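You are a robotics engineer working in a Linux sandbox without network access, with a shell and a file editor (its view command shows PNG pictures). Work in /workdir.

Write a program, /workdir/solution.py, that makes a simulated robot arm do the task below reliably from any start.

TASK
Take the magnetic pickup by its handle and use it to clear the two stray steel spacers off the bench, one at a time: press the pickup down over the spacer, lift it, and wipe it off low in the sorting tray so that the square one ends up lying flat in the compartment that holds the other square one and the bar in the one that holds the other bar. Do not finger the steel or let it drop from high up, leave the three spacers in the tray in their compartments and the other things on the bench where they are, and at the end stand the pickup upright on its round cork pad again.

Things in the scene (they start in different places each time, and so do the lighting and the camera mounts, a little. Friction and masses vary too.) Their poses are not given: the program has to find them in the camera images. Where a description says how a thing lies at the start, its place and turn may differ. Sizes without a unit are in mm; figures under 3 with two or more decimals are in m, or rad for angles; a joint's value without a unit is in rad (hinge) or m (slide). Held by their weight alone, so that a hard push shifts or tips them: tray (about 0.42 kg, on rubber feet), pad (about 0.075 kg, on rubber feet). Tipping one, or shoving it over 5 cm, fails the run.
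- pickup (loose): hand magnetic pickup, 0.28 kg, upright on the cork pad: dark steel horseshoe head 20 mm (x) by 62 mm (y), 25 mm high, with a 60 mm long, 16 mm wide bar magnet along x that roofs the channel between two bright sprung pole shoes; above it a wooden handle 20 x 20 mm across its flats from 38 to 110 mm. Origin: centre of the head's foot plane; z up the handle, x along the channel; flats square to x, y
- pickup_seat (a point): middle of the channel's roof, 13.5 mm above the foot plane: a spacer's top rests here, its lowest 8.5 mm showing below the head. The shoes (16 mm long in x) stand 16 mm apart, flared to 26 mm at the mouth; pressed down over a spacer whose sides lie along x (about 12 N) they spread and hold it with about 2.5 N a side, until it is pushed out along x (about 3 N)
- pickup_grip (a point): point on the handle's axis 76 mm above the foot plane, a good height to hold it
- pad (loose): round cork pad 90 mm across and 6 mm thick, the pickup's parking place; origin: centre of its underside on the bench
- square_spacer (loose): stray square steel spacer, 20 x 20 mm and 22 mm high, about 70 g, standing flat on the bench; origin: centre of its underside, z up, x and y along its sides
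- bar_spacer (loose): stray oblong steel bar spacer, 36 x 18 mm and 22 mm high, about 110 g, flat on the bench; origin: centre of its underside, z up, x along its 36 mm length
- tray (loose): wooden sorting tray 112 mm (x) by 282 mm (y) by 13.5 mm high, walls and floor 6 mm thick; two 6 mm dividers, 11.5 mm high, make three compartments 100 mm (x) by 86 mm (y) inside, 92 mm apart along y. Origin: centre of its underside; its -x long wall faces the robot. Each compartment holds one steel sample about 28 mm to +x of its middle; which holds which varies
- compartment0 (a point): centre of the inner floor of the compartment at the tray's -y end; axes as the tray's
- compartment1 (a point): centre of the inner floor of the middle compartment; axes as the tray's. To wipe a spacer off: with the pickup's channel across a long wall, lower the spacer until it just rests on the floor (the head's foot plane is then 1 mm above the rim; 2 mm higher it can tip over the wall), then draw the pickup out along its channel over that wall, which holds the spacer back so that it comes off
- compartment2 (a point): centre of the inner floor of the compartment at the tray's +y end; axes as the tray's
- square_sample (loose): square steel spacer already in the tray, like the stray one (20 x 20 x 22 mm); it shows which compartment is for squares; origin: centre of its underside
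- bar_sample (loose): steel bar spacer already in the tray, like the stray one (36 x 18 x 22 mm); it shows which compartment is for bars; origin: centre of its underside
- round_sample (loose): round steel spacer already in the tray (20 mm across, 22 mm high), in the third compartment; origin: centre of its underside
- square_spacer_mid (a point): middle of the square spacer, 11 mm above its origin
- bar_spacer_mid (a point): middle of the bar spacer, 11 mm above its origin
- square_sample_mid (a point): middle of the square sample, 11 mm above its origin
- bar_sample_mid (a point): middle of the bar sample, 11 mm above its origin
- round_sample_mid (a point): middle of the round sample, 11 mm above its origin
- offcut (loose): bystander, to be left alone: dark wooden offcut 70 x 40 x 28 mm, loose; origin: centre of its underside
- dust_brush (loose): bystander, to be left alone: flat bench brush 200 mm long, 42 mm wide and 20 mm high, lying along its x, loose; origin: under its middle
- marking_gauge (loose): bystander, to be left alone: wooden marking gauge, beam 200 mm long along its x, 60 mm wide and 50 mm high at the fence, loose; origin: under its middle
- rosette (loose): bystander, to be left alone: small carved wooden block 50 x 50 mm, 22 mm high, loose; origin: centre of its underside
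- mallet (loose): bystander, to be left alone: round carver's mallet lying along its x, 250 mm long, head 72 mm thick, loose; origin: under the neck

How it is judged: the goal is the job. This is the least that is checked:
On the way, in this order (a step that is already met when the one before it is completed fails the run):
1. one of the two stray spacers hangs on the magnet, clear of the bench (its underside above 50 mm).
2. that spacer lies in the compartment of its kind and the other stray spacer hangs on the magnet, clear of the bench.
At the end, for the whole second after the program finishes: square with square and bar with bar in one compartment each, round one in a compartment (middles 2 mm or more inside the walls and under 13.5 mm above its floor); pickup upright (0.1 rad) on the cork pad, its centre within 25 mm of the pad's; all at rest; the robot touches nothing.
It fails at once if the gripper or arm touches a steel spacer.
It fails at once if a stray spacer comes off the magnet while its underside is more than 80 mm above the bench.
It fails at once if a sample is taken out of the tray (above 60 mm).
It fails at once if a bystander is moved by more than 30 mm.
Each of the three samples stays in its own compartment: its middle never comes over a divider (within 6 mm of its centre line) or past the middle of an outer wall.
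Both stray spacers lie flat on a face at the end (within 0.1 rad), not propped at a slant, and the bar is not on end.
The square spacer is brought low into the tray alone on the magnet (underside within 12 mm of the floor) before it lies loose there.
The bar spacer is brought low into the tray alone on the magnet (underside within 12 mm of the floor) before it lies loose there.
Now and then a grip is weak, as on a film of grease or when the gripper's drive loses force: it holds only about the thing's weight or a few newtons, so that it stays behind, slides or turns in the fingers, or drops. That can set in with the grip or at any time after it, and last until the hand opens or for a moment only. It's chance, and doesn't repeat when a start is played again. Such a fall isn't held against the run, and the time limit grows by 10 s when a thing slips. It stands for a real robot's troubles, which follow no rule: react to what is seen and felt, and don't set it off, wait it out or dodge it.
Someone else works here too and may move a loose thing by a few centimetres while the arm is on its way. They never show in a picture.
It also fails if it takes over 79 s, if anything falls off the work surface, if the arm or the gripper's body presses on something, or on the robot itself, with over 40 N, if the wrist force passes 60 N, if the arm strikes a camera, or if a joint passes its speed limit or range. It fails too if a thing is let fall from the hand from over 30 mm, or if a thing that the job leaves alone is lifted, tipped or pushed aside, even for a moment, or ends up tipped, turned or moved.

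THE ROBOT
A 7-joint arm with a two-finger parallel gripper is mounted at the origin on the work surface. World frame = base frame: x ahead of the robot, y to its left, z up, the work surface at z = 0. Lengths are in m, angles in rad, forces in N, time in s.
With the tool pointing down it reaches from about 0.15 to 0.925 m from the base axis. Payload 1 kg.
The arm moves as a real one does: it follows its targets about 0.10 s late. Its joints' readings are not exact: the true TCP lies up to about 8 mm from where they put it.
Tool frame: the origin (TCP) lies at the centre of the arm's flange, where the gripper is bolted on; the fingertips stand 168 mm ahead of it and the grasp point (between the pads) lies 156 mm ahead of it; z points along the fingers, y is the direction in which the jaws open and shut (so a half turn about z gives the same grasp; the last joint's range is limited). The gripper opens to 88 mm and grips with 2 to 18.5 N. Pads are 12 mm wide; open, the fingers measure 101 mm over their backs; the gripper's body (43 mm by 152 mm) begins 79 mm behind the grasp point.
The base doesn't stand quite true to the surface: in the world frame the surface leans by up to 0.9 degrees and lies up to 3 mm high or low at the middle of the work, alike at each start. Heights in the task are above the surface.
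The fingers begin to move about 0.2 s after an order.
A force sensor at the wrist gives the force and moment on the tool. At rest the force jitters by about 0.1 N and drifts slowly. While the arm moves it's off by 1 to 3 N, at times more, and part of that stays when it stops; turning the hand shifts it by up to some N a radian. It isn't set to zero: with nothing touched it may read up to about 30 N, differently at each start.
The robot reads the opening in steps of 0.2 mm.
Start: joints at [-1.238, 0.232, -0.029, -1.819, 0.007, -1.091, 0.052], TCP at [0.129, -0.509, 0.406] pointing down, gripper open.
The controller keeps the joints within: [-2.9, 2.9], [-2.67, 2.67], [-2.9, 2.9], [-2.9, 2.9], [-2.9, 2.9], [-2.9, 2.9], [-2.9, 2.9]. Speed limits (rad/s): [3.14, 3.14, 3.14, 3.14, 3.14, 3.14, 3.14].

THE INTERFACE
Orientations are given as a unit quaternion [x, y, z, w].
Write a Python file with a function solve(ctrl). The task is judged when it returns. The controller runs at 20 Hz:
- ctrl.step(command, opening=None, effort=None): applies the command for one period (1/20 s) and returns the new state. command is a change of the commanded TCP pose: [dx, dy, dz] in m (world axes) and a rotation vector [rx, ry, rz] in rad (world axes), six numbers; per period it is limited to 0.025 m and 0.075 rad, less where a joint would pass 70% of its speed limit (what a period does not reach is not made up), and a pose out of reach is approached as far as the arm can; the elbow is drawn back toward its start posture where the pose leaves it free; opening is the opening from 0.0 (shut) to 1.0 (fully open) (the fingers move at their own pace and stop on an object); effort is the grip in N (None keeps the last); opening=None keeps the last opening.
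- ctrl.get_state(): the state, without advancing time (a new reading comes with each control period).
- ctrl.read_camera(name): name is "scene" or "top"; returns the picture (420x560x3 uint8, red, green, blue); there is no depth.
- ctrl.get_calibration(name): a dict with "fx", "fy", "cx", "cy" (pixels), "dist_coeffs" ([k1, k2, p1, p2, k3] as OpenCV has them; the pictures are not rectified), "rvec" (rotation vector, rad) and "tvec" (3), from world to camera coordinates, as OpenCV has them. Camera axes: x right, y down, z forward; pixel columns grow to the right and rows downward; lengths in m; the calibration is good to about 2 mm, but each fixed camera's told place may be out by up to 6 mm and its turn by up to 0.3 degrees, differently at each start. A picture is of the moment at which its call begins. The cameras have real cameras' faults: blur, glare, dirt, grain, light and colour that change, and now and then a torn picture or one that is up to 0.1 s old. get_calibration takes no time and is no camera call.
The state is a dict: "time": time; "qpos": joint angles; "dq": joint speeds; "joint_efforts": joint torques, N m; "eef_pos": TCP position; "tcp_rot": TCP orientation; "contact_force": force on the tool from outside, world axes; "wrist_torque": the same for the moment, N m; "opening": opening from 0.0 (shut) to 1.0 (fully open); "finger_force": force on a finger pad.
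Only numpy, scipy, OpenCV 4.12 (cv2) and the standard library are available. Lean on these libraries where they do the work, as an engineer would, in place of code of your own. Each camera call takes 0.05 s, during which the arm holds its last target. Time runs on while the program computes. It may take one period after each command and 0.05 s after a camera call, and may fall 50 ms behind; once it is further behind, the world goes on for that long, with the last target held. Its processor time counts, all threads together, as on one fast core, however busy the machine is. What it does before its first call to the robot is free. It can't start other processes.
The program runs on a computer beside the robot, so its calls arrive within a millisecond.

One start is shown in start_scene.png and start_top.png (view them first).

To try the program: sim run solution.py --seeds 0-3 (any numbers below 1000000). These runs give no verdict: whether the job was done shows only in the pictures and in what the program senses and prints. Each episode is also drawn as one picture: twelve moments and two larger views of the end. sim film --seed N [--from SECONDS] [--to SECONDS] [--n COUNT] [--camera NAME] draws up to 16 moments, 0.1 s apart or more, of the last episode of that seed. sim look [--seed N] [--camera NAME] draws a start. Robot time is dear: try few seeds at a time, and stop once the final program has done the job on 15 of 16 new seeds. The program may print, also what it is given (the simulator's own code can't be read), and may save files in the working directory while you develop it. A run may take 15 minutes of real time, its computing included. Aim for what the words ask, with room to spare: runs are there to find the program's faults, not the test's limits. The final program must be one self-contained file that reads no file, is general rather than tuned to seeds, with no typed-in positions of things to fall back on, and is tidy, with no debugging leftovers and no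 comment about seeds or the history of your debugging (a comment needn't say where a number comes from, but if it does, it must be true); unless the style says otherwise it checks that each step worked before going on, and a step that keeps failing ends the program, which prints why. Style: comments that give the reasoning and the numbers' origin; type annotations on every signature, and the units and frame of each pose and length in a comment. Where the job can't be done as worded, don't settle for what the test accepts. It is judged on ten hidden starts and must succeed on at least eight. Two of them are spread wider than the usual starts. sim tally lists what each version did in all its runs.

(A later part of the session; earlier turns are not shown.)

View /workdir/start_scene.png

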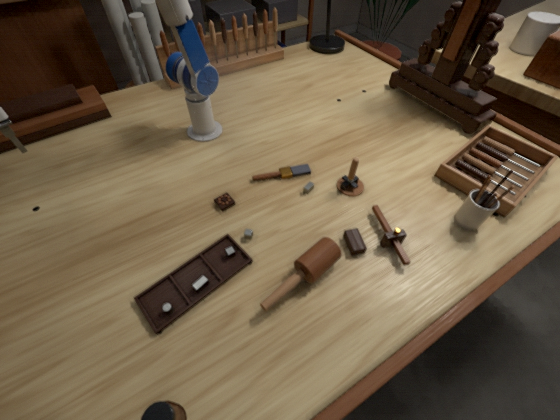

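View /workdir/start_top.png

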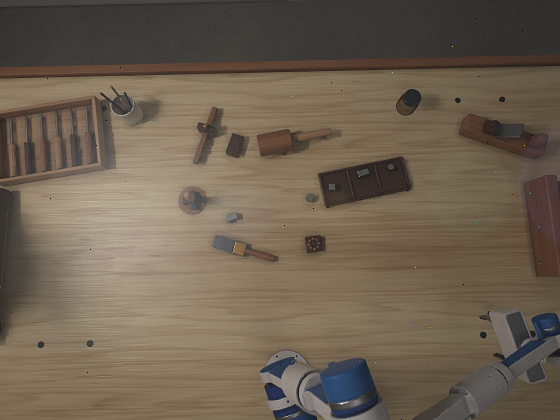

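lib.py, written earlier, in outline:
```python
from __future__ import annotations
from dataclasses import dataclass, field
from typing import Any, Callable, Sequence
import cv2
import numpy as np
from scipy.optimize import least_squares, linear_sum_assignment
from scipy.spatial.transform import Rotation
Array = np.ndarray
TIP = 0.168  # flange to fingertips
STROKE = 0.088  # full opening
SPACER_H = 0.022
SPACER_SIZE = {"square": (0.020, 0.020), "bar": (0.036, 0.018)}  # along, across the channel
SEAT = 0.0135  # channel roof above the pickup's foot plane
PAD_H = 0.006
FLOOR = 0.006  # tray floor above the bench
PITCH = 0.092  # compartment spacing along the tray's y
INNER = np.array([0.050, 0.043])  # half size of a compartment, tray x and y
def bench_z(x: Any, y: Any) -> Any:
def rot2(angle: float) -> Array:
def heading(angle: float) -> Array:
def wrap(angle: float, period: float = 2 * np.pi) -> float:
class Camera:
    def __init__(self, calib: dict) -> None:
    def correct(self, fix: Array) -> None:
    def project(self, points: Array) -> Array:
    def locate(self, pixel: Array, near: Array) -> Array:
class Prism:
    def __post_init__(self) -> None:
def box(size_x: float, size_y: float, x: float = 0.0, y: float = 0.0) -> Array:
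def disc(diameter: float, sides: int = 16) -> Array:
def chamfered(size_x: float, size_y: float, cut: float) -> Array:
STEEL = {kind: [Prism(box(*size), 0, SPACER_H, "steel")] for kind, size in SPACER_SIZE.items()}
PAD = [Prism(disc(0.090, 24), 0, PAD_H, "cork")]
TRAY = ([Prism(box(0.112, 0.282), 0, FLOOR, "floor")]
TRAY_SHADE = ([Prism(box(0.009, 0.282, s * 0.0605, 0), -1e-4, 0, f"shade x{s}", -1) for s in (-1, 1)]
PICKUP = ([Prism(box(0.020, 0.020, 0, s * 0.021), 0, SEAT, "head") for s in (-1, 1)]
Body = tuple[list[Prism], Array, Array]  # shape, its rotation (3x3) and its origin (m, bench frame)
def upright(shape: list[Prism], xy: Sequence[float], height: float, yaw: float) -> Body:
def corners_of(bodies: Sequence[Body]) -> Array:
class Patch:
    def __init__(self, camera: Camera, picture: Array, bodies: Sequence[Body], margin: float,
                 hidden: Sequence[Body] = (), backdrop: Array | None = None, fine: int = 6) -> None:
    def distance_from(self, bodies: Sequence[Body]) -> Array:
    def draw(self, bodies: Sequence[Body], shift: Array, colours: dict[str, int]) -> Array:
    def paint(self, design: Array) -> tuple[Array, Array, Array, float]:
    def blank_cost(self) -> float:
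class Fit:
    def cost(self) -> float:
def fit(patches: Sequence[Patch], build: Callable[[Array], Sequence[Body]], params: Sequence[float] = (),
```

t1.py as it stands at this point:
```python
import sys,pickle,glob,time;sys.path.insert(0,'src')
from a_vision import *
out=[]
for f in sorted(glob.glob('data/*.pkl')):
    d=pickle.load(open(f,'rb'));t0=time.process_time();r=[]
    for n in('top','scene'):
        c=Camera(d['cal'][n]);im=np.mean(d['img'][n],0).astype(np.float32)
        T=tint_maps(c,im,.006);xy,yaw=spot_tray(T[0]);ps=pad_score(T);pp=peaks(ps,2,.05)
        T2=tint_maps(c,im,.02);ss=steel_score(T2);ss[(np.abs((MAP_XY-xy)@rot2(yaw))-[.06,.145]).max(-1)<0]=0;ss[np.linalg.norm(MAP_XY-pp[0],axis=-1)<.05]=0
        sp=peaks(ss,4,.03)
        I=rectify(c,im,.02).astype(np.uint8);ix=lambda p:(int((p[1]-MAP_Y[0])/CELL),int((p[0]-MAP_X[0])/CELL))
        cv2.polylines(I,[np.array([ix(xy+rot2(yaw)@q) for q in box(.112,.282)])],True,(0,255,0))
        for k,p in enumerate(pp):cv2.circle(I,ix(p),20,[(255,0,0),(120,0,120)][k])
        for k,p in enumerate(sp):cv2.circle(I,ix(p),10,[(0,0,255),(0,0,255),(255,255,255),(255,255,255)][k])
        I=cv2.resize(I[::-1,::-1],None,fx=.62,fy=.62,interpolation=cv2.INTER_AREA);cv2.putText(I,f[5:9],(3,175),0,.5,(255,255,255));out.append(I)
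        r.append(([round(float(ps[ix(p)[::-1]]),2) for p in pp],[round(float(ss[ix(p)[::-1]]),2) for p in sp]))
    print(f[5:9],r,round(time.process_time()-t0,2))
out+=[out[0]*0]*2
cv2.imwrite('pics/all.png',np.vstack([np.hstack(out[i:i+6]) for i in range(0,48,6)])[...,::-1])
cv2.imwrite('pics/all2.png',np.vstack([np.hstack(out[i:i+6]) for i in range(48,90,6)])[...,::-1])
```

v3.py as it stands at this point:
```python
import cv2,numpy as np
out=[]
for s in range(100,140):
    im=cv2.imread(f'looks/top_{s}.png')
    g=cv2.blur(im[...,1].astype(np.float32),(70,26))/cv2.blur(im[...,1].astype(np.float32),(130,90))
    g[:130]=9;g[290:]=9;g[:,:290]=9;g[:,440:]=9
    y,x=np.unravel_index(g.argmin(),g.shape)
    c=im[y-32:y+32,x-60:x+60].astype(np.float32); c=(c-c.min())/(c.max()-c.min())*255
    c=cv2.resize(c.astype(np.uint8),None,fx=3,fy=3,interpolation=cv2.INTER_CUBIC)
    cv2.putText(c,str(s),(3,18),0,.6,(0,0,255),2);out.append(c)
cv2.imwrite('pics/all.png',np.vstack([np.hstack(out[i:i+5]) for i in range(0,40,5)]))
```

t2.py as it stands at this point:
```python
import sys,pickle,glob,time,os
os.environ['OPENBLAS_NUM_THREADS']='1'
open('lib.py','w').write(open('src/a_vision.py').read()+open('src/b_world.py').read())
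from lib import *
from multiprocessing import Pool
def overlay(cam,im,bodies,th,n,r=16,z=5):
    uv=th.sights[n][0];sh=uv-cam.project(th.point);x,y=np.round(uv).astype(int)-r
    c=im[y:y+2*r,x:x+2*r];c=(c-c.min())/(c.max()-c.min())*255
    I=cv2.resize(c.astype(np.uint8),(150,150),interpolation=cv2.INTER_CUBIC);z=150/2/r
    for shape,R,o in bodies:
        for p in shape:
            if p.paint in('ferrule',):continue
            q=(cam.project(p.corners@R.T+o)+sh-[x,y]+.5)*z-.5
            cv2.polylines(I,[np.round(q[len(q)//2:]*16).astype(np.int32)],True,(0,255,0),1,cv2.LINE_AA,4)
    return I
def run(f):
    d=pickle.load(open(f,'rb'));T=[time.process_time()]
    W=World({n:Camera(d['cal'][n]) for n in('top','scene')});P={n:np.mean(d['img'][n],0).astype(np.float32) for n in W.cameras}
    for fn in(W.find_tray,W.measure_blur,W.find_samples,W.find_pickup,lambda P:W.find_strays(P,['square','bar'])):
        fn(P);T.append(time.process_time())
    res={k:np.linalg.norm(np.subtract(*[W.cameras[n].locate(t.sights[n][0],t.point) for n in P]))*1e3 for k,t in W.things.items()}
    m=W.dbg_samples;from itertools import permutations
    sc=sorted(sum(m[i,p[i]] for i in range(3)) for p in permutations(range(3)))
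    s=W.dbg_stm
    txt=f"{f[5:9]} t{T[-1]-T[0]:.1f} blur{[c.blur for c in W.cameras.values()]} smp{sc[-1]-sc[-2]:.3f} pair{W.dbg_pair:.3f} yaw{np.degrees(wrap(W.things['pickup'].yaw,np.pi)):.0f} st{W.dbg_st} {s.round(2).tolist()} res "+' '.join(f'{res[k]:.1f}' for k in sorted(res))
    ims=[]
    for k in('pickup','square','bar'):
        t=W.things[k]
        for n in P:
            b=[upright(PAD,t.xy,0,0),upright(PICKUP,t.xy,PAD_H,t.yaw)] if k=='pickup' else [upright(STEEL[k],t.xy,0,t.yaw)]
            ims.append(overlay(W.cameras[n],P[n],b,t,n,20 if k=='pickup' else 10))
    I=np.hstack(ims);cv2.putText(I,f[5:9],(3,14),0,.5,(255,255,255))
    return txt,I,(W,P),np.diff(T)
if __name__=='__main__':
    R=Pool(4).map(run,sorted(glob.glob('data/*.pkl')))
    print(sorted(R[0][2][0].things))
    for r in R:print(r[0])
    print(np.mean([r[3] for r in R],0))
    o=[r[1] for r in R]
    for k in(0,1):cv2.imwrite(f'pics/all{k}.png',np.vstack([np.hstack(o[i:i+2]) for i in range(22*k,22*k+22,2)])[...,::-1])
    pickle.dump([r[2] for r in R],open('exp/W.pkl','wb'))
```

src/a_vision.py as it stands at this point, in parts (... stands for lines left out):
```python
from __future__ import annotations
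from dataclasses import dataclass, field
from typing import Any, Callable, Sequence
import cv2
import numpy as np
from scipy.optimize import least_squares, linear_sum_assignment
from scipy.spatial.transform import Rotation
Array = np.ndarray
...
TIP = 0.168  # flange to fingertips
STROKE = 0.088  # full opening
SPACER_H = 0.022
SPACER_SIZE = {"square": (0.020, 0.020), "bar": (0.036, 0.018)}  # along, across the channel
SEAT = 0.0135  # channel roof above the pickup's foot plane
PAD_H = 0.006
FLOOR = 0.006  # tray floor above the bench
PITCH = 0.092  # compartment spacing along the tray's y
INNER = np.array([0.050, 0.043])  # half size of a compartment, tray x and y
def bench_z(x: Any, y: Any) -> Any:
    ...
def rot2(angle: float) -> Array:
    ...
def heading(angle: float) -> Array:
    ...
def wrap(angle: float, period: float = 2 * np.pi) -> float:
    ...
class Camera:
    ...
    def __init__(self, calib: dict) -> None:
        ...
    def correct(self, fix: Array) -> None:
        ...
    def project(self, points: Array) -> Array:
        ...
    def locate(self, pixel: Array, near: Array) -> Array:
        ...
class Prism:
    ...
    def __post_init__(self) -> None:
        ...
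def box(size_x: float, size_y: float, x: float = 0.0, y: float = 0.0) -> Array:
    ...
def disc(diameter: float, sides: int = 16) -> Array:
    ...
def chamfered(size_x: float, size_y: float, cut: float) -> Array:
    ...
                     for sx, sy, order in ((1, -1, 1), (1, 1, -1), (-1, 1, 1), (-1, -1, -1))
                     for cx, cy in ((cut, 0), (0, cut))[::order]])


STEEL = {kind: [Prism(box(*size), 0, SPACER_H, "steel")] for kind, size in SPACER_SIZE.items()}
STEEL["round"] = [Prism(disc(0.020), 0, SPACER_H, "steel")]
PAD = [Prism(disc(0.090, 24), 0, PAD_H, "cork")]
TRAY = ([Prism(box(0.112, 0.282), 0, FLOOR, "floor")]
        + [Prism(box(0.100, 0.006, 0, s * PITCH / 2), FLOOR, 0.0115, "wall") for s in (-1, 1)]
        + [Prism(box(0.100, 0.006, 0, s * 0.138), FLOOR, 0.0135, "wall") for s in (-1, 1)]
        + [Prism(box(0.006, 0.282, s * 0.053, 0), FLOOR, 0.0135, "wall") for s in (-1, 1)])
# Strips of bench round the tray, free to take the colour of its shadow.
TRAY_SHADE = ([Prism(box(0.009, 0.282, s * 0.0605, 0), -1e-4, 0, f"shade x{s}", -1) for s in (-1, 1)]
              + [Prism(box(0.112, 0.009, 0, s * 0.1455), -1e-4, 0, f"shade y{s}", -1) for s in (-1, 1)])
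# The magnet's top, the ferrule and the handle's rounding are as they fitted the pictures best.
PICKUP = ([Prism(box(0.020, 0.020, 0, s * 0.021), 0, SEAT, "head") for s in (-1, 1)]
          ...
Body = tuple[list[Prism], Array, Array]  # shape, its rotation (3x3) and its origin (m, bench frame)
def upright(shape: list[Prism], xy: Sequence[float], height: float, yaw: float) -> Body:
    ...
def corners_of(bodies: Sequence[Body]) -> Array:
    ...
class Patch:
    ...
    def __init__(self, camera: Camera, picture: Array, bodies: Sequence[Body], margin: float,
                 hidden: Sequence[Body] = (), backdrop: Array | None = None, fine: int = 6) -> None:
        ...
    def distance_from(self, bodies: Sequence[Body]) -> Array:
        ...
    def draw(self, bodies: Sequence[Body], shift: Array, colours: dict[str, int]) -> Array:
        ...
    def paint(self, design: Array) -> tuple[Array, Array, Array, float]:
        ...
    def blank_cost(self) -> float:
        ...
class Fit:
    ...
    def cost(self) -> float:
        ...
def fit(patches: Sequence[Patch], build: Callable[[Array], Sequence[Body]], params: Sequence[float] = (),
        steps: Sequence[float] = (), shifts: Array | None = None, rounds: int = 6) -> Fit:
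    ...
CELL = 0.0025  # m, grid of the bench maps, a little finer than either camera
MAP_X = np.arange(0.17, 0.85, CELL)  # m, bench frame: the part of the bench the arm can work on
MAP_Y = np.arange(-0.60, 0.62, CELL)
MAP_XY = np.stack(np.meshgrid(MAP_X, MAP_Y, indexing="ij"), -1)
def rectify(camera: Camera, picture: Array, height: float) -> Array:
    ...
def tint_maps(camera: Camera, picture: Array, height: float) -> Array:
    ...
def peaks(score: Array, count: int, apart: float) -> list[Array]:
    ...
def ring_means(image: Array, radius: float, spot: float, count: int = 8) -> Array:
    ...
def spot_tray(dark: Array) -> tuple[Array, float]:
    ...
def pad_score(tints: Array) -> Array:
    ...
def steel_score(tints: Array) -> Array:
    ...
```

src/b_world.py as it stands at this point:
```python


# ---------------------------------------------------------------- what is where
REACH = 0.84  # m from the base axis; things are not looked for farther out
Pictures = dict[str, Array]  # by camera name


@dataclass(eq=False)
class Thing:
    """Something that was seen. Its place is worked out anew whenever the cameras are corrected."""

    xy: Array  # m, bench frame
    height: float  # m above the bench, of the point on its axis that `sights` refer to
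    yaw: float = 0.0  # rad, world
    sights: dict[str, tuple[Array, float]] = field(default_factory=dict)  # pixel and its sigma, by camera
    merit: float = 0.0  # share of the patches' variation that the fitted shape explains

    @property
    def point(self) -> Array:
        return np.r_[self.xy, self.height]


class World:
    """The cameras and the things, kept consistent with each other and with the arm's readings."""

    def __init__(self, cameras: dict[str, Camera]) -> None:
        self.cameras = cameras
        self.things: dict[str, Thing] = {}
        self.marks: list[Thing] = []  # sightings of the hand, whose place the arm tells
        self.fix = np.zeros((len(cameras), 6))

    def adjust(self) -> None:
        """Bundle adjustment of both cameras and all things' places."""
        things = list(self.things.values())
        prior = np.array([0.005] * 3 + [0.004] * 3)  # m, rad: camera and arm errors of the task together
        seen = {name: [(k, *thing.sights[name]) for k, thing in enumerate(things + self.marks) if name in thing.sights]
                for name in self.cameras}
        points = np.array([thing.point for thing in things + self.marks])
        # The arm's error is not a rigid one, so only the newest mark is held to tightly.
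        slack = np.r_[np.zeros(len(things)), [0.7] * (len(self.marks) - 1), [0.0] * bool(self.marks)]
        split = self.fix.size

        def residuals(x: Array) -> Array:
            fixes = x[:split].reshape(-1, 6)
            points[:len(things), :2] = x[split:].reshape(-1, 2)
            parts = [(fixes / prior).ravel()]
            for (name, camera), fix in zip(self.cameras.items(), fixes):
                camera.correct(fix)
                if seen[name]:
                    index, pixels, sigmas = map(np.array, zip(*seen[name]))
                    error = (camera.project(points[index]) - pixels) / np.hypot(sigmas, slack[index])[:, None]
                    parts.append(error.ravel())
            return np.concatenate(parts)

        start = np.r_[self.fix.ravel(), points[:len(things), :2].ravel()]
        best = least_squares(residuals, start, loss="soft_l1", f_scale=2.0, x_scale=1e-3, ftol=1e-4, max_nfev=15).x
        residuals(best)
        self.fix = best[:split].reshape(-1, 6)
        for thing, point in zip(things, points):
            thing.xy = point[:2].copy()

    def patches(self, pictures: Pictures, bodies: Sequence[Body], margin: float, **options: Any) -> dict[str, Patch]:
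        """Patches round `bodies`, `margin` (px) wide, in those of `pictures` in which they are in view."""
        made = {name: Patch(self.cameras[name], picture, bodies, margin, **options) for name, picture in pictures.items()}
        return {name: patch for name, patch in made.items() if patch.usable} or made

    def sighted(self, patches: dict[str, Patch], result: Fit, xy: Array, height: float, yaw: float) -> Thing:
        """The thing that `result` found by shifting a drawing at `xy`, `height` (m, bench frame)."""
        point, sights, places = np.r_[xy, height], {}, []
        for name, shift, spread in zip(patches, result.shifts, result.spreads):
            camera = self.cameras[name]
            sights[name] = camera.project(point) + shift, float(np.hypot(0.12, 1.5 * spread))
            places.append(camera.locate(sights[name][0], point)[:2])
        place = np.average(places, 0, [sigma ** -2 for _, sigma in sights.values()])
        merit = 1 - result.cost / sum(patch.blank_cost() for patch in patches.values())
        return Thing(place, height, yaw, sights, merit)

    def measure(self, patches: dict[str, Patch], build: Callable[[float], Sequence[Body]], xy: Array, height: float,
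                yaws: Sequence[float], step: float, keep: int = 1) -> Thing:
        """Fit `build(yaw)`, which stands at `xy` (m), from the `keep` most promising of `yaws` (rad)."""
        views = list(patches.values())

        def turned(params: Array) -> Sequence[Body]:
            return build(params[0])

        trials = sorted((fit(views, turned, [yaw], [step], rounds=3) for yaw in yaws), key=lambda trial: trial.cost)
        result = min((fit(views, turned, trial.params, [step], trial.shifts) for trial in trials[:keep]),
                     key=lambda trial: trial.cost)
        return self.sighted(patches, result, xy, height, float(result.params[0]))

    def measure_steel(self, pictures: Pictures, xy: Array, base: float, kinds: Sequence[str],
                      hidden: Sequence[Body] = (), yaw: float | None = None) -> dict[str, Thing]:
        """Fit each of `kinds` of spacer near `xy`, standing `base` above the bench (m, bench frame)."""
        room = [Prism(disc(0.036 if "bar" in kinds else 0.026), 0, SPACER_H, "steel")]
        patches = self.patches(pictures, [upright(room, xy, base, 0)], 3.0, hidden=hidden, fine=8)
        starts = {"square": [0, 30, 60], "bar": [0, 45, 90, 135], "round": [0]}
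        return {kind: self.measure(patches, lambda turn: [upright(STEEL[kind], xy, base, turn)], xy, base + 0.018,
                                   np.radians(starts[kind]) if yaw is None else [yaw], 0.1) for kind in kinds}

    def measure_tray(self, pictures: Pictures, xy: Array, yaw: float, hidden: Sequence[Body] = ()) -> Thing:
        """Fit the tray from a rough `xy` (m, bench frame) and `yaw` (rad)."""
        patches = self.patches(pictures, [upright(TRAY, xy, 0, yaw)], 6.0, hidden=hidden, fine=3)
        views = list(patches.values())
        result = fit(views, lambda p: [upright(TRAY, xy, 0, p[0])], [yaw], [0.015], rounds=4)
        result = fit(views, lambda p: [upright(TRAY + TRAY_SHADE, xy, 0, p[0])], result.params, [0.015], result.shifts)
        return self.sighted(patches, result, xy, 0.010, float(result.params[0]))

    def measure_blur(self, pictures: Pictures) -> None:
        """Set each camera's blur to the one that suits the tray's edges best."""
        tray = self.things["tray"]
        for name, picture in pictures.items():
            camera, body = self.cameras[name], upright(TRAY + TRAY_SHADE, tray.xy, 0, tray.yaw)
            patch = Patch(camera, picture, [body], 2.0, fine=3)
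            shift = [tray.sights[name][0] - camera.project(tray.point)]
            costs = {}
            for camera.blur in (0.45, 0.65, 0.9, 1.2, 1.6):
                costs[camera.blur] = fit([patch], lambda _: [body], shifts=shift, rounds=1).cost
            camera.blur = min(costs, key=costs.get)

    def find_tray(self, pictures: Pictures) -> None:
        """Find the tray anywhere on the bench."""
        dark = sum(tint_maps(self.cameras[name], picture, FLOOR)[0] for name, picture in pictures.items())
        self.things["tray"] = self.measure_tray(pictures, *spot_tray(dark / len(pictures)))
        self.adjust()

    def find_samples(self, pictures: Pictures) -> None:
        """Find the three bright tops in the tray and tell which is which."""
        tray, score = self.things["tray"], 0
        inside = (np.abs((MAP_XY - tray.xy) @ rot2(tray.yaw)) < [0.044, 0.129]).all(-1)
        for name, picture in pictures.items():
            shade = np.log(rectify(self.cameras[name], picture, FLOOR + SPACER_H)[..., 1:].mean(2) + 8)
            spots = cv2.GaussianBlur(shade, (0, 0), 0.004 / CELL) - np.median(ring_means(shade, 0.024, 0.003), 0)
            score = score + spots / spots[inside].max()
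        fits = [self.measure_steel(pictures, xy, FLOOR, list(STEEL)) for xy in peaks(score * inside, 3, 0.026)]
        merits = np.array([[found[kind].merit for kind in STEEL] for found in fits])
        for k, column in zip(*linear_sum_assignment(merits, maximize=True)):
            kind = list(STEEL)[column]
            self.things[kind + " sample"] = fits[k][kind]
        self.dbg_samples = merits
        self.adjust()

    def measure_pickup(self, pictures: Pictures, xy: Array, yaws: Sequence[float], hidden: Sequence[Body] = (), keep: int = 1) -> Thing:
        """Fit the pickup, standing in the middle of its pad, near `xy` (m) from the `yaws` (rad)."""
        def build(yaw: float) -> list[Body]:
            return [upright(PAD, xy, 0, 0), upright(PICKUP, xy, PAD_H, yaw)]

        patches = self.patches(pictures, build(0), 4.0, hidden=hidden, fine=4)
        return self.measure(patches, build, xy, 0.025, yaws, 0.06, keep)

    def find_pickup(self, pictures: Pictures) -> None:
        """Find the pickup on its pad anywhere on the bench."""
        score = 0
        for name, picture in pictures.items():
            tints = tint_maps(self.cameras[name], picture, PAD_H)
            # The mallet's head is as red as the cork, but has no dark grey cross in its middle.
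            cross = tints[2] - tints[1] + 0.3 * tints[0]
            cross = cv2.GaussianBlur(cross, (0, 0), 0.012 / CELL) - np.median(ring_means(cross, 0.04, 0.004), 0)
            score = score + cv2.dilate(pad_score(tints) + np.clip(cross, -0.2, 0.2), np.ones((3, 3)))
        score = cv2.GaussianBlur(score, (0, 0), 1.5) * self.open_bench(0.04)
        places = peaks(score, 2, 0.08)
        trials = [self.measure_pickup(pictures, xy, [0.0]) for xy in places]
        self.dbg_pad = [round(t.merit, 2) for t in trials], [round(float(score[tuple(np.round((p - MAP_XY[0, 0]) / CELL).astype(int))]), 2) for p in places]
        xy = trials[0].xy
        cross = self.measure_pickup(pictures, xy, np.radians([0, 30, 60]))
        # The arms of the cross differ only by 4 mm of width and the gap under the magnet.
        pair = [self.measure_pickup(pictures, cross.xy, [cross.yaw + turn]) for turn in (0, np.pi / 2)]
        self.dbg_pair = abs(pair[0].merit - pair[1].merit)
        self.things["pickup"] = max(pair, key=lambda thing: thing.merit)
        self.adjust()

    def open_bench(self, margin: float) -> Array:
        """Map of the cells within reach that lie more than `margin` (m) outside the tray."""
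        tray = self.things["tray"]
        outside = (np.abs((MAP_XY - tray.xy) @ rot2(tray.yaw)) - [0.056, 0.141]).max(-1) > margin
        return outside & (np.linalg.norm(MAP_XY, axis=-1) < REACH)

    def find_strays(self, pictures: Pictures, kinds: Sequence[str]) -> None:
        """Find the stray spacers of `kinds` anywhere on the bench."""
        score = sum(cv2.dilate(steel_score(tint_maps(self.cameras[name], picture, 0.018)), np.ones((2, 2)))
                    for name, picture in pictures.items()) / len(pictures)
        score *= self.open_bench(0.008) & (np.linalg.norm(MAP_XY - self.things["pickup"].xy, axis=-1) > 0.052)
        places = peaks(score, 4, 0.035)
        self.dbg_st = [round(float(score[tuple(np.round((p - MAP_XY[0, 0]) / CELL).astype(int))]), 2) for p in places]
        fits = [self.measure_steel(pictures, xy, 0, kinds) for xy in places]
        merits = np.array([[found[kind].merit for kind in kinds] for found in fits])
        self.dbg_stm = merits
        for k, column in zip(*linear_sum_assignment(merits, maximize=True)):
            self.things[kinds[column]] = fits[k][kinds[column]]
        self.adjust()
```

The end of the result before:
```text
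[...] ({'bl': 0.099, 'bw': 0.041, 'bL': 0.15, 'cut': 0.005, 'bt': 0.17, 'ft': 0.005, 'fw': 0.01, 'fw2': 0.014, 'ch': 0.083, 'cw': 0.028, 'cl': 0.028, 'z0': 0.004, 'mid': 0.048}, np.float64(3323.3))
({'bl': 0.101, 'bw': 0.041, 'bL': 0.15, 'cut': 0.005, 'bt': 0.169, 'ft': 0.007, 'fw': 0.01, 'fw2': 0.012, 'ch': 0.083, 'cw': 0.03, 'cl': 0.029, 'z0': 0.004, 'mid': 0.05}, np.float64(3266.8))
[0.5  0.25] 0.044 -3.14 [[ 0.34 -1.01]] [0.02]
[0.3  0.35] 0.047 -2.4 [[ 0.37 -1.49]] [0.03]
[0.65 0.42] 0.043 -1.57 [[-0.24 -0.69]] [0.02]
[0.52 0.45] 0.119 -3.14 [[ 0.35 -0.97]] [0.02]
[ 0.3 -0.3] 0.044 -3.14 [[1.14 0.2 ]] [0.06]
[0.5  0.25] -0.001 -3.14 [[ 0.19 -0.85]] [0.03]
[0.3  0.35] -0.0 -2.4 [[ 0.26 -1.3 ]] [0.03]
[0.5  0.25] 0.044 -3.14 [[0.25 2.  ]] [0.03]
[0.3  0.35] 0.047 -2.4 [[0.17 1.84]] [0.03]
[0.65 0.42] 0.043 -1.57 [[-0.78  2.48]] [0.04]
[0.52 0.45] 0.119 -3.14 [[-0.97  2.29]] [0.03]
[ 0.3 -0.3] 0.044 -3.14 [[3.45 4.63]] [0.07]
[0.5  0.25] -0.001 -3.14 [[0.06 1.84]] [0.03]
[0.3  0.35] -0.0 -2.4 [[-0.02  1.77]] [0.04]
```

```bash
cd /workdir; cat > t5.py <<'E'
import pickle,glob
from lib import *
D=pickle.load(open('exp/W.pkl','rb'));fs=sorted(glob.glob('data/*.pkl'));out=[]
for f,(W,P) in zip(fs,D):
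    if f[5:9] in('c1_8','l131','l129','l128','l108','l110'):
        t=W.things['tray']
        for n in P:
            cam=W.cameras[n];uv=t.sights[n][0];sh=uv-cam.project(t.point);x,y=np.round(uv).astype(int)-[72,45];c=P[n][y:y+90,x:x+144];c=((c-c.min())/(c.max()-c.min()))**.6*255
            I=cv2.resize(c.astype(np.uint8),None,fx=6,fy=6,interpolation=cv2.INTER_CUBIC)
            _,R,o=upright(TRAY,t.xy,0,t.yaw)
            for p in TRAY[1:]:
                for q in (cam.project(p.corners[4:]@R.T+o)+sh-[x,y]+.5)*6-.5:cv2.circle(I,tuple(np.round(q).astype(int)),2,(0,255,0),-1)
            cv2.putText(I,f[5:9]+' %.2f'%t.sights[n][1],(3,20),0,.7,(255,255,255));out.append(I)
cv2.imwrite('pics/all.png',cv2.resize(np.vstack([np.hstack(out[i:i+3]) for i in range(0,12,3)]),None,fx=.75,fy=.75,interpolation=cv2.INTER_AREA)[...,::-1])
E
python3 t5.py
```

View /workdir/pics/all.png

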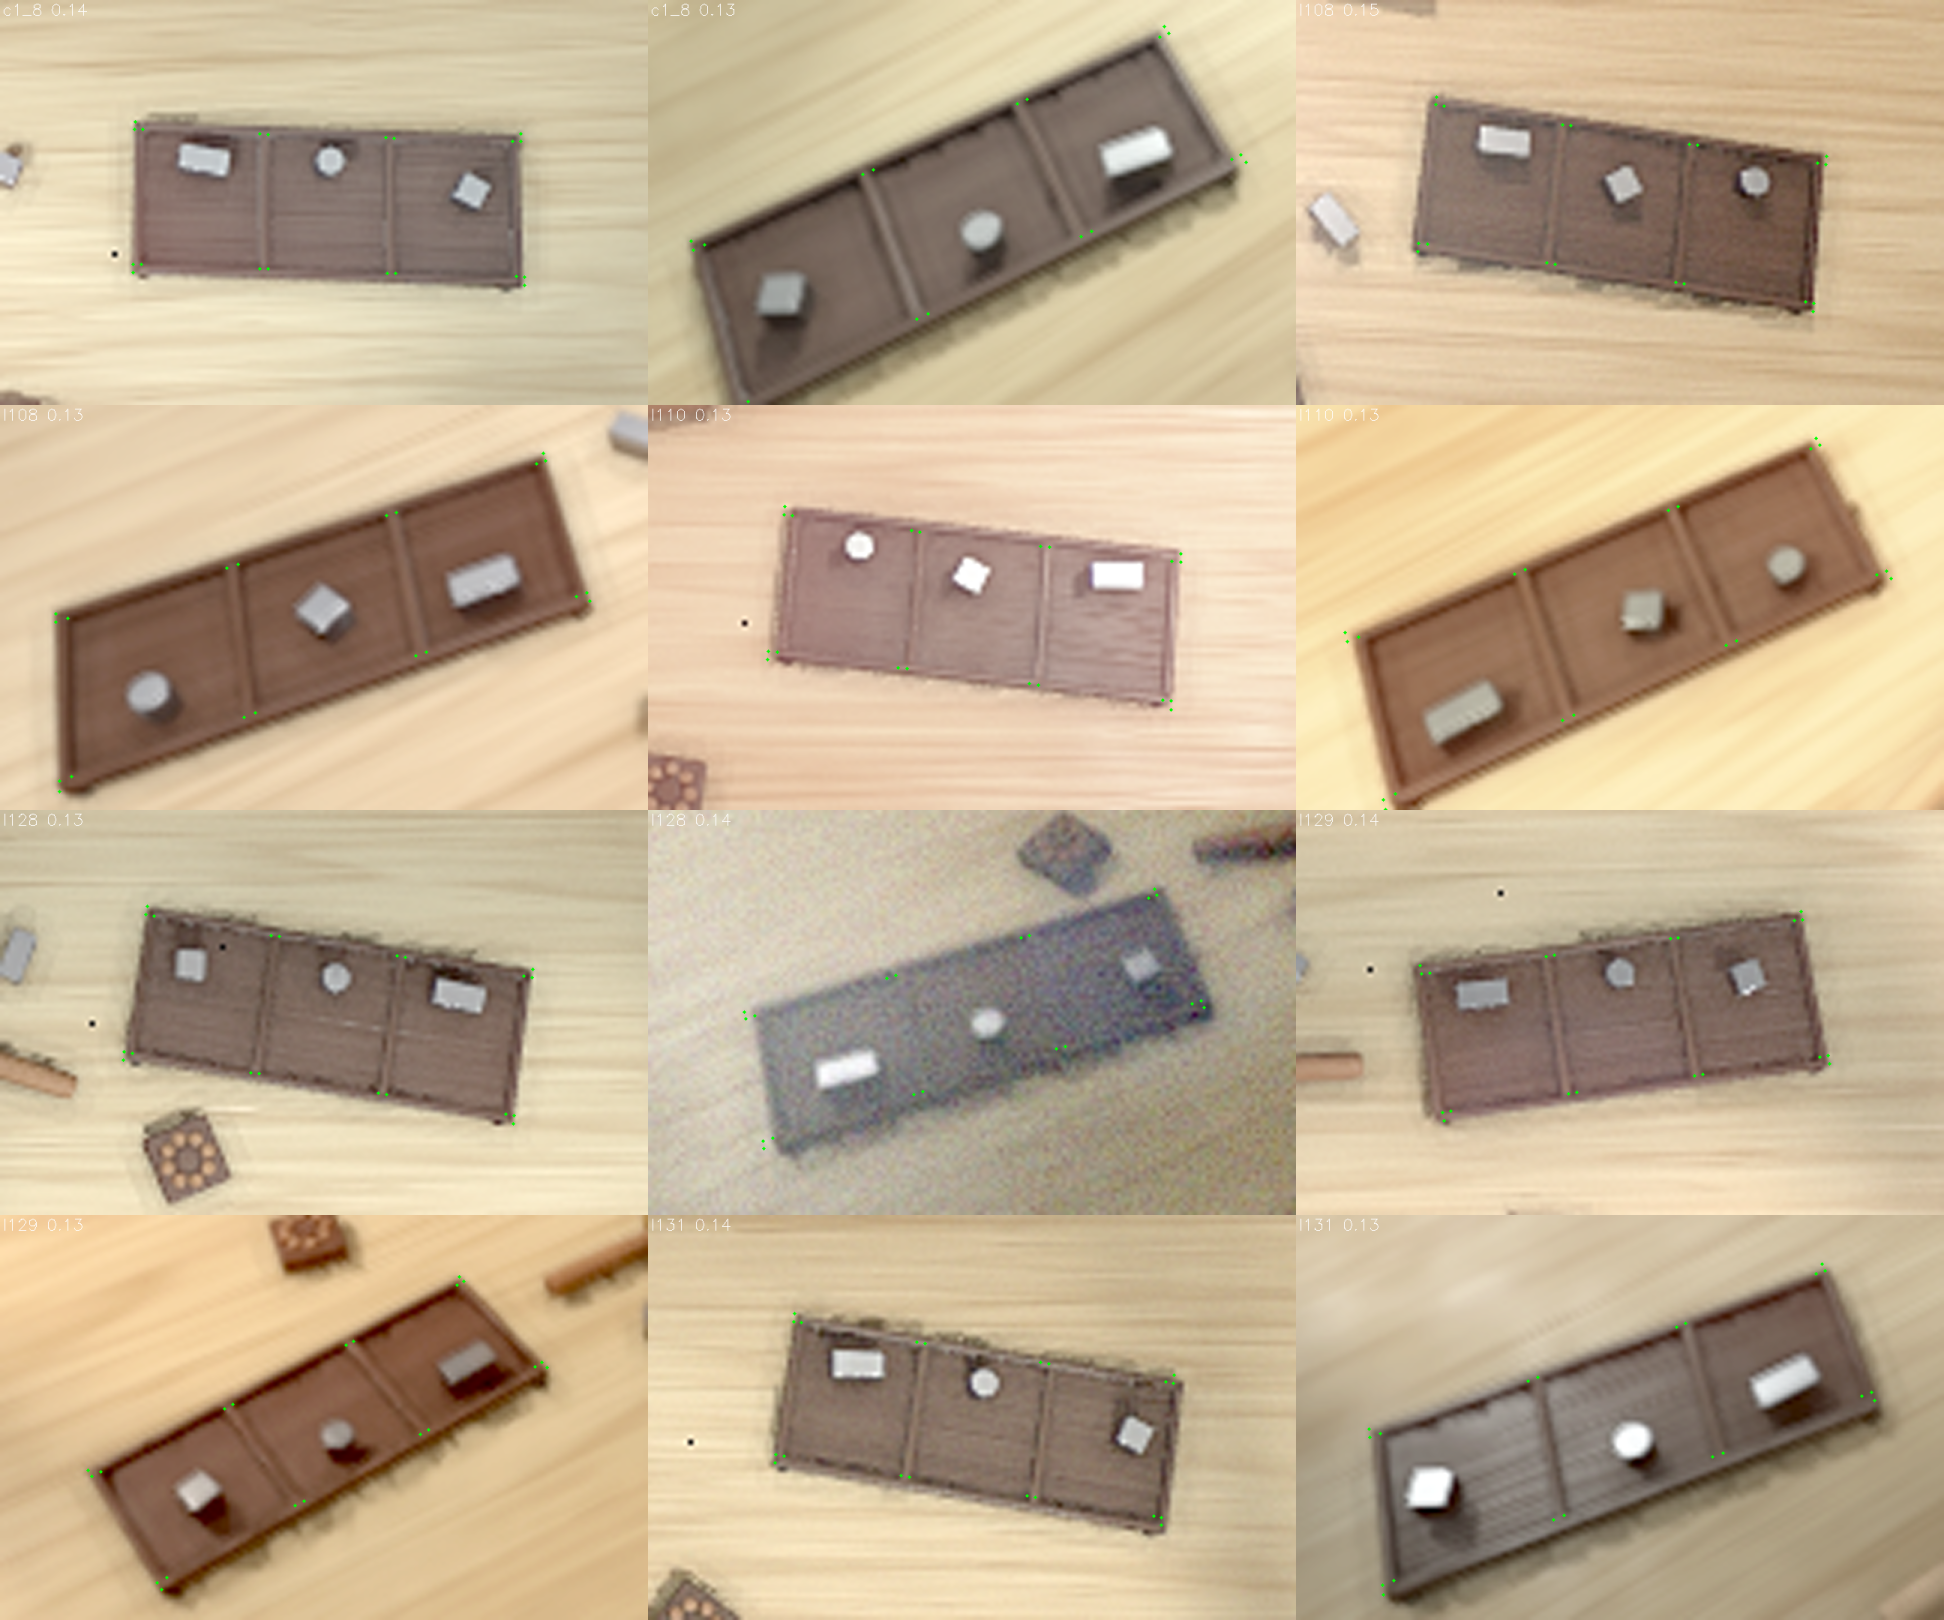

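```bash
cd /workdir; python3 - <<'E'
s=open('src/a_vision.py').read()
s=s.replace('''TRAY = ([Prism(box(0.112, 0.282), 0, FLOOR, "floor")]
''','''TRAY = ([Prism(box(0.112, 0.282), 0, FLOOR, "wall")]
        + [Prism(box(*2 * INNER, 0, k * PITCH), FLOOR - 1e-4, FLOOR, f"floor {k}", 0.003) for k in (-1, 0, 1)]
''')
open('src/a_vision.py','w').write(s)
s=open('src/b_world.py').read()
a=s.index("        places = peaks(score, 2, 0.08)");b=s.index("        # The arms of the cross")
s=s[:a]+'''        rough = self.measure_pickup(pictures, peaks(score, 1, 0.08)[0], np.radians([0, 45]))
        cross = self.measure_pickup(pictures, rough.xy, np.radians([0, 22, 45, 67]))
'''+s[b:]
open('src/b_world.py','w').write(s)
E
python3 t2.py | awk '{print $1,$2,$3,$4,$5,$6,$7,$(NF-6),$(NF-5),$(NF-4),$(NF-3),$(NF-2),$(NF-1),$NF}' 2>/dev/null | head -46
cat > e2.py <<'E'
import numpy as np, pickle, os
from scipy.spatial.transform import Rotation as Ro
def down(yaw): # jaws along yaw
    y=np.array([np.cos(yaw),np.sin(yaw),0]);z=np.array([0,0,-1.]);return Ro.from_matrix(np.stack([np.cross(y,z),y,z],1))
def solve(ctrl):
    s=ctrl.get_state(); C={'p':s['eef_pos'].copy(),'r':Ro.from_quat(s['tcp_rot']),'s':s}
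    def step(p,r,**k):
        C['s']=ctrl.step(np.r_[p-C['p'],(r*C['r'].inv()).as_rotvec()],**k);C['p']=p.copy();C['r']=r
    def move(p,r,v=.45,**k):
        p=np.array(p,float);p0,r0=C['p'].copy(),C['r'];w=(r*r0.inv()).as_rotvec()
        n=int(max(np.linalg.norm(p-p0)/v*1.5,np.linalg.norm(w)/1.4*1.5,.25)*20)+1
        for i in range(1,n+1):
            u=i/n;u=u*u*(3-2*u);step(p0+u*(p-p0),Ro.from_rotvec(w*u)*r0,**k)
    def wait(n,**k):
        for i in range(n):step(C['p'],C['r'],**k)
    def touch(x,y,r,op,tag):
        z=.168+.0021+.0095*x-.0043*y
        move([x,y,z+.004],r,opening=op,effort=15);wait(8 if tag else 3)
        f0=C['s']['contact_force'][2];t0=C['s']['wrist_torque'].copy();F0=C['s']['contact_force'].copy()
        for i in range(60):
            step(C['p']-[0,0,.0004],r)
            if C['s']['contact_force'][2]-f0>2:break
        wait(3);s=C['s'];dF=s['contact_force']-F0;dT=s['wrist_torque']-t0-np.cross([0,0,-.168],dF)
        print(tag,s['eef_pos'].round(5).tolist(),round((s['eef_pos'][2]-z)*1e3,2),round(dF[2],1),'at',(np.array([-dT[1],dT[0]])/dF[2]).round(3),(Ro.from_quat(s['tcp_rot'])*r.inv()).as_rotvec().round(4))
        move([x,y,z+.006],r)
    for (x,y,tilt) in [(.43,-.3,1),(.65,-.15,0),(.52,.05,1),(.36,-.1,0),(.62,.22,0),(.4,.3,1)]:
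        r=down(-3.14)
        move([x,y,.168+.09],r,opening=0)
        touch(x,y,r,0,'')
        if tilt:
            touch(x,y,r,1,'open x');touch(x,y,down(-1.57),1,'open y')
        move([x,y,.168+.09],C['r'],opening=0)
E
sim run e2.py --seeds 1
```

```text
['bar', 'bar sample', 'pickup', 'round sample', 'square', 'pickup', 'round sample', 'square', 'square sample', 'tray']
c0_8 t2.3 blur[0.45, 1.2] smp0.176 pair0.016 yaw1 1.2 0.6 0.5 0.3 0.8 0.7 1.7
c1_8 t2.5 blur[0.9, 1.2] smp0.214 pair0.038 yaw4 1.1 0.7 0.6 0.9 0.3 0.4 2.2
c2_8 t2.4 blur[0.65, 1.6] smp0.127 pair0.037 yaw-27 0.4 0.6 0.5 1.1 0.6 0.3 1.5
c3_8 t2.5 blur[0.45, 0.9] smp0.269 pair0.034 yaw-40 1.2 0.1 0.9 0.3 0.8 0.2 0.9
l100 t2.4 blur[0.65, 1.6] smp0.072 pair0.039 yaw-15 0.2 0.2 0.7 0.9 0.6 1.1 2.1
l101 t2.1 blur[0.65, 1.2] smp0.200 pair0.067 yaw16 2.2 0.1 0.8 0.2 0.6 1.2 1.2
l102 t2.5 blur[1.6, 0.9] smp0.194 pair0.026 yaw-11 1.1 1.4 0.5 1.2 2.7 1.0 2.4
l103 t2.2 blur[1.6, 0.65] smp0.149 pair0.019 yaw23 0.8 0.8 1.0 0.6 4.9 1.1 2.6
l104 t2.5 blur[0.65, 1.2] smp0.215 pair0.026 yaw6 2.2 0.8 2.3 0.5 2.4 2.2 6.6
l105 t2.3 blur[0.65, 1.6] smp0.100 pair0.028 yaw18 1.4 0.8 0.9 0.7 0.2 0.2 2.4
l106 t2.6 blur[0.45, 1.2] smp0.221 pair0.026 yaw-35 0.7 0.8 1.0 0.3 0.8 0.1 1.5
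l107 t2.3 blur[0.65, 0.65] smp0.262 pair0.032 yaw-24 0.7 0.2 0.6 0.2 1.1 0.1 0.5
l108 t2.0 blur[1.6, 0.9] smp0.177 pair0.045 yaw54 1.1 1.1 1.9 1.1 3.9 0.1 2.2
l109 t2.2 blur[0.65, 0.9] smp0.209 pair0.031 yaw4 1.6 0.6 1.4 0.2 1.3 0.7 1.8
l110 t2.4 blur[1.6, 1.6] smp0.124 pair0.039 yaw-19 2.5 1.0 0.4 0.6 0.9 0.4 3.0
l111 t2.2 blur[0.45, 1.2] smp0.244 pair0.033 yaw18 1.9 0.8 0.9 0.1 0.7 0.2 1.2
l112 t2.4 blur[0.45, 1.2] smp0.159 pair0.031 yaw-65 1.7 1.0 1.2 0.6 1.4 0.7 1.0
l113 t2.2 blur[0.65, 1.6] smp0.154 pair0.020 yaw9 0.7 0.8 0.2 0.4 0.3 0.3 1.3
l114 t2.3 blur[0.45, 0.9] smp0.273 pair0.053 yaw2 1.2 0.8 0.4 0.2 0.3 0.2 0.8
l115 t2.5 blur[1.6, 1.2] smp0.131 pair0.036 yaw-28 1.0 2.7 0.6 1.0 0.8 0.7 1.5
l116 t2.2 blur[0.65, 1.2] smp0.172 pair0.051 yaw-25 0.3 1.9 0.8 0.4 0.9 0.4 1.8
l117 t2.7 blur[1.6, 1.6] smp0.049 pair0.010 yaw15 12.0 1.9 0.4 3.9 12.3 3.1 1.5
l118 t2.0 blur[0.45, 1.6] smp0.180 pair0.029 yaw24 0.4 0.7 1.1 0.4 2.5 0.7 1.9
l119 t2.5 blur[0.65, 1.6] smp0.166 pair0.012 yaw3 1.5 0.4 3.0 0.3 2.2 0.4 0.9
l120 t2.5 blur[0.65, 1.2] smp0.112 pair0.040 yaw-1 3.3 1.5 2.2 0.9 1.7 0.6 1.7
l121 t2.2 blur[0.65, 1.2] smp0.147 pair0.038 yaw13 1.2 0.5 0.7 0.7 1.0 0.8 1.0
l122 t2.1 blur[0.65, 1.2] smp0.189 pair0.048 yaw11 0.9 0.4 1.6 0.3 1.7 0.6 1.4
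l123 t1.9 blur[0.65, 1.2] smp0.100 pair0.068 yaw88 0.4 1.0 0.3 0.5 1.4 0.4 1.8
l124 t2.2 blur[0.65, 1.6] smp0.146 pair0.047 yaw-28 1.7 0.5 0.7 0.4 0.3 0.8 0.3
l125 t2.5 blur[0.65, 1.2] smp0.141 pair0.051 yaw19 1.4 0.4 1.1 0.2 1.6 1.3 1.3
l126 t2.2 blur[0.65, 1.6] smp0.156 pair0.026 yaw-31 0.4 2.0 0.5 0.4 1.9 1.1 2.9
l127 t2.0 blur[0.9, 0.9] smp0.186 pair0.047 yaw-26 0.8 0.2 0.7 1.2 0.6 0.7 1.3
l128 t2.3 blur[0.9, 1.6] smp0.092 pair0.017 yaw-12 3.7 0.4 1.7 0.7 1.7 0.7 2.3
l129 t2.3 blur[1.2, 1.2] smp0.091 pair0.022 yaw40 2.2 1.9 1.8 1.5 1.1 0.7 4.5
l130 t2.3 blur[0.45, 1.6] smp0.159 pair0.032 yaw22 0.4 0.6 0.9 0.7 1.4 0.2 1.1
l131 t2.4 blur[0.65, 1.6] smp0.155 pair0.027 yaw15 2.4 1.2 2.6 0.5 0.9 0.9 9.3
l132 t2.1 blur[0.65, 1.2] smp0.182 pair0.049 yaw39 1.1 0.4 0.6 0.5 0.7 0.9 1.6
l133 t2.4 blur[0.65, 1.6] smp0.145 pair0.035 yaw-85 0.2 0.9 1.0 0.4 1.6 1.1 1.8
l134 t2.4 blur[1.6, 0.9] smp0.128 pair0.042 yaw-5 3.8 1.4 0.4 1.2 4.8 0.8 7.1
l135 t2.3 blur[0.45, 0.9] smp0.280 pair0.051 yaw-24 0.2 1.0 0.2 0.7 0.6 0.5 2.3
l136 t2.4 blur[0.65, 1.2] smp0.213 pair0.032 yaw-28 0.7 0.2 0.8 0.2 1.0 0.8 0.2
l137 t2.3 blur[0.45, 0.9] smp0.270 pair0.033 yaw25 1.2 0.6 0.8 0.3 0.3 0.2 0.6
l138 t2.2 blur[0.65, 1.2] smp0.125 pair0.035 yaw-19 0.9 0.6 0.8 0.2 1.5 0.6 0.7
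l139 t2.5 blur[1.2, 1.2] smp0.098 pair0.021 yaw-28 1.9 1.2 1.6 2.4 1.6 0.5 2.7
seed 1: ran (36.75 s)
  peaks (forces smoothed over 0.04 s; joint_speed as a share of its limit): {'wrist_N': 19.47, 'joint_speed': 0.49}
  printed:
     [0.43007, -0.30016, 0.17529] -0.19 6.9 at [-0.008  0.006] [-0.0017  0.0001  0.    ]
    open x [0.43003, -0.30021, 0.17567] 0.2 5.4 at [0.046 0.002] [-0.0016 -0.0001  0.0003]
    open y [0.43004, -0.30013, 0.17566] 0.19 5.7 at [-0.001 -0.034] [-0.0004 -0.0015 -0.0003]
     [0.65033, -0.15026, 0.17625] -0.67 11.7 at [-0.008  0.007] [-0.0018 -0.0003 -0.    ]
     [0.52027, 0.0499, 0.17375] -1.08 6.7 at [ 0.003 -0.001] [-0.0013 -0.0006  0.0001]
    open x [0.52035, 0.04987, 0.17413] -0.7 6.4 at [ 0.044 -0.003] [-0.0014 -0.001   0.0001]
    open y [0.52003, 0.04989, 0.17387] -0.96 5.5 at [-0.004 -0.042] [-0.0004 -0.0016 -0.0005]
     [0.36022, -0.10031, 0.17268] -1.27 19.9 at [-0.008  0.005] [-0.001   0.0008 -0.0003]
     [0.62051, 0.22003, 0.17431] -0.73 6.1 at [0.01  0.006] [-0.001  -0.0014  0.    ]
     [0.40003, 0.29989, 0.17205] -0.56 8.5 at [-0.005 -0.009] [-0.0015 -0.0001 -0.0001]
    open x [0.40032, 0.3001, 0.1724] -0.21 6.3 at [0.044 0.013] [-0.0008 -0.0009 -0.0003]
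    open y [0.39999, 0.29991, 0.17199] -0.62 5.7 at [-0.003 -0.049] [-0.0003 -0.0017 -0.0002]
seed 1 drawn, picture: /workdir/pics/film_7_1.png
1 run
```

```bash
cd /workdir; cat > t6.py <<'E'
import pickle,glob
from lib import *
T=np.array([[.3,-.3,.1741],[.65,-.3,.17745],[.5,.25,.173],[.3,.35,.17125],[.65,.42,.1744],[.43,-.3,.17529],[.65,-.15,.17625],[.52,.05,.17375],[.36,-.1,.17268],[.62,.22,.17431],[.4,.3,.17205]])
x,y=T[:,0],T[:,1]
for A in(np.c_[x*0+1,x,y,y*y],np.c_[x*0+1,x,y,y*y,x*y,x*x]):
    c=np.linalg.lstsq(A,T[:,2]-.168,rcond=None)[0];print(c.round(5),((A@c-T[:,2]+.168)*1e3).round(2))
D=pickle.load(open('exp/W.pkl','rb'));fs=sorted(glob.glob('data/*.pkl'));R=[]
for f,(W,P) in zip(fs,D):
    R.append([np.subtract(*[W.cameras[n].locate(t.sights[n][0],t.point) for n in P])[:2]*1e3 for k,t in sorted(W.things.items())])
    if f[5:9] in('l131','l129','l104'):
        t=W.things['tray'];print(f,R[-1][-1])
        for n in P:
            cam=W.cameras[n];b=upright(TRAY+TRAY_SHADE,t.xy,0,t.yaw);pa=Patch(cam,P[n],[b],4,fine=3);print(n,t.sights[n][0]-cam.project(t.point),pa.noise)
            print(np.array([[fit([pa],lambda _:[b],shifts=[[u,v]],rounds=1).cost for u in range(-3,4)] for v in range(-3,4)]).round(-1).astype(int))
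print(np.median(R,0).round(2))
E
python3 t6.py
```

```text
[ 0.0009   0.00969 -0.00496  0.00824] [-0.06 -0.02  0.02 -0.17  0.17  0.01 -0.12 -0.03  0.29 -0.09 -0.02]
[ 0.00136  0.00765 -0.00426  0.00817 -0.00141  0.00214] [-0.11  0.08 -0.01 -0.04  0.1  -0.05 -0.05 -0.06  0.27 -0.12 -0.  ]
data/l104.pkl [ 1.06993474 -6.48829821]
top [ 1.81529696 -0.18090086] [20.88560835  1.83362233  2.13918854]
[[22360 21240 20250 20160 19880 19930 20730]
 [21820 20780 19840 19830 19560 19490 20270]
 [20350 19310 18260 18230 18040 18090 18980]
 [20290 19090 17670 17340 17080 17230 18140]
 [21570 20400 18970 18620 18340 18480 19370]
 [22990 21840 20410 20030 19730 19760 20590]
 [24840 23830 22480 22090 21770 21710 22470]]
scene [ 0.12609813 -0.24305021] [17.92043461  1.47875129  1.68964849]
[[32060 29590 28260 28000 27920 27820 27860]
 [29250 27990 27320 26970 26070 25070 24960]
 [28250 26660 25230 24250 23420 23530 25050]
 [25960 24030 22870 22860 23370 24770 27080]
 [24440 23960 23880 24330 25060 26560 29020]
 [26360 26570 26480 26480 27140 28840 31680]
 [29310 29210 29100 29340 30470 32330 34930]]
data/l129.pkl [ 1.54468071 -4.22496328]
top [ 0.97348469 -0.14057057] [18.81170503  1.46564129  1.76111024]
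[[14620 14210 14250 14220 14180 14660 15420]
 [14990 14480 14450 14470 14430 14840 15490]
 [15180 14390 14070 14020 13940 14260 14840]
 [14760 13900 13500 13520 13500 13790 14470]
 [14740 14040 13740 13850 13830 13960 14630]
 [15120 14550 14340 14560 14550 14530 15140]
 [15860 15420 15310 15640 15730 15650 16180]]
scene [ 0.16628635 -0.400928  ] [18.19267753  1.59261407  1.73235959]
[[19170 17160 15860 15160 14670 14160 13640]
 [16090 14560 13770 13300 12700 12210 12340]
 [14370 13080 12020 11290 11170 11860 13230]
 [13340 11830 10970 10950 11800 13270 14930]
 [13180 12440 12450 12950 13770 15100 16750]
 [15070 15150 15310 15590 16140 17290 18950]
 [17990 18140 18250 18490 19050 20070 21480]]
data/l131.pkl [ 9.30823031 -0.48534436]
top [-0.00328161 -2.49858069] [25.00233816  2.2313457   2.12791221]
[[17200 16210 15540 15610 15840 16200 16800]
 [17610 16550 15810 15640 15540 15730 16360]
 [18770 17650 16950 16710 16420 16380 16830]
 [20150 19040 18430 18270 17950 17830 18160]
 [21490 20500 19990 19850 19520 19490 19850]
 [22990 22090 21640 21450 21040 20990 21400]
 [24640 23840 23480 23300 22850 22750 23080]]
scene [-0.10886067 -0.27231121] [22.07388609  2.2803846   1.71822539]
[[42750 41620 40370 39310 38470 38020 38030]
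 [40980 39570 38080 36900 36160 35990 36350]
 [38720 37230 35970 35320 35220 35360 35500]
 [36850 35710 34870 34680 34720 34440 33930]
 [35960 34760 33700 33290 33160 32900 32980]
 [34870 33470 32410 32200 32490 32920 33910]
 [34340 33660 33260 33380 33840 34440 35610]]
[[-0.79  0.1 ]
 [-0.37 -0.04]
 [ 0.59 -0.29]
 [-0.22  0.02]
 [-0.68  0.12]
 [ 0.03  0.13]
 [ 1.22 -0.15]]
```

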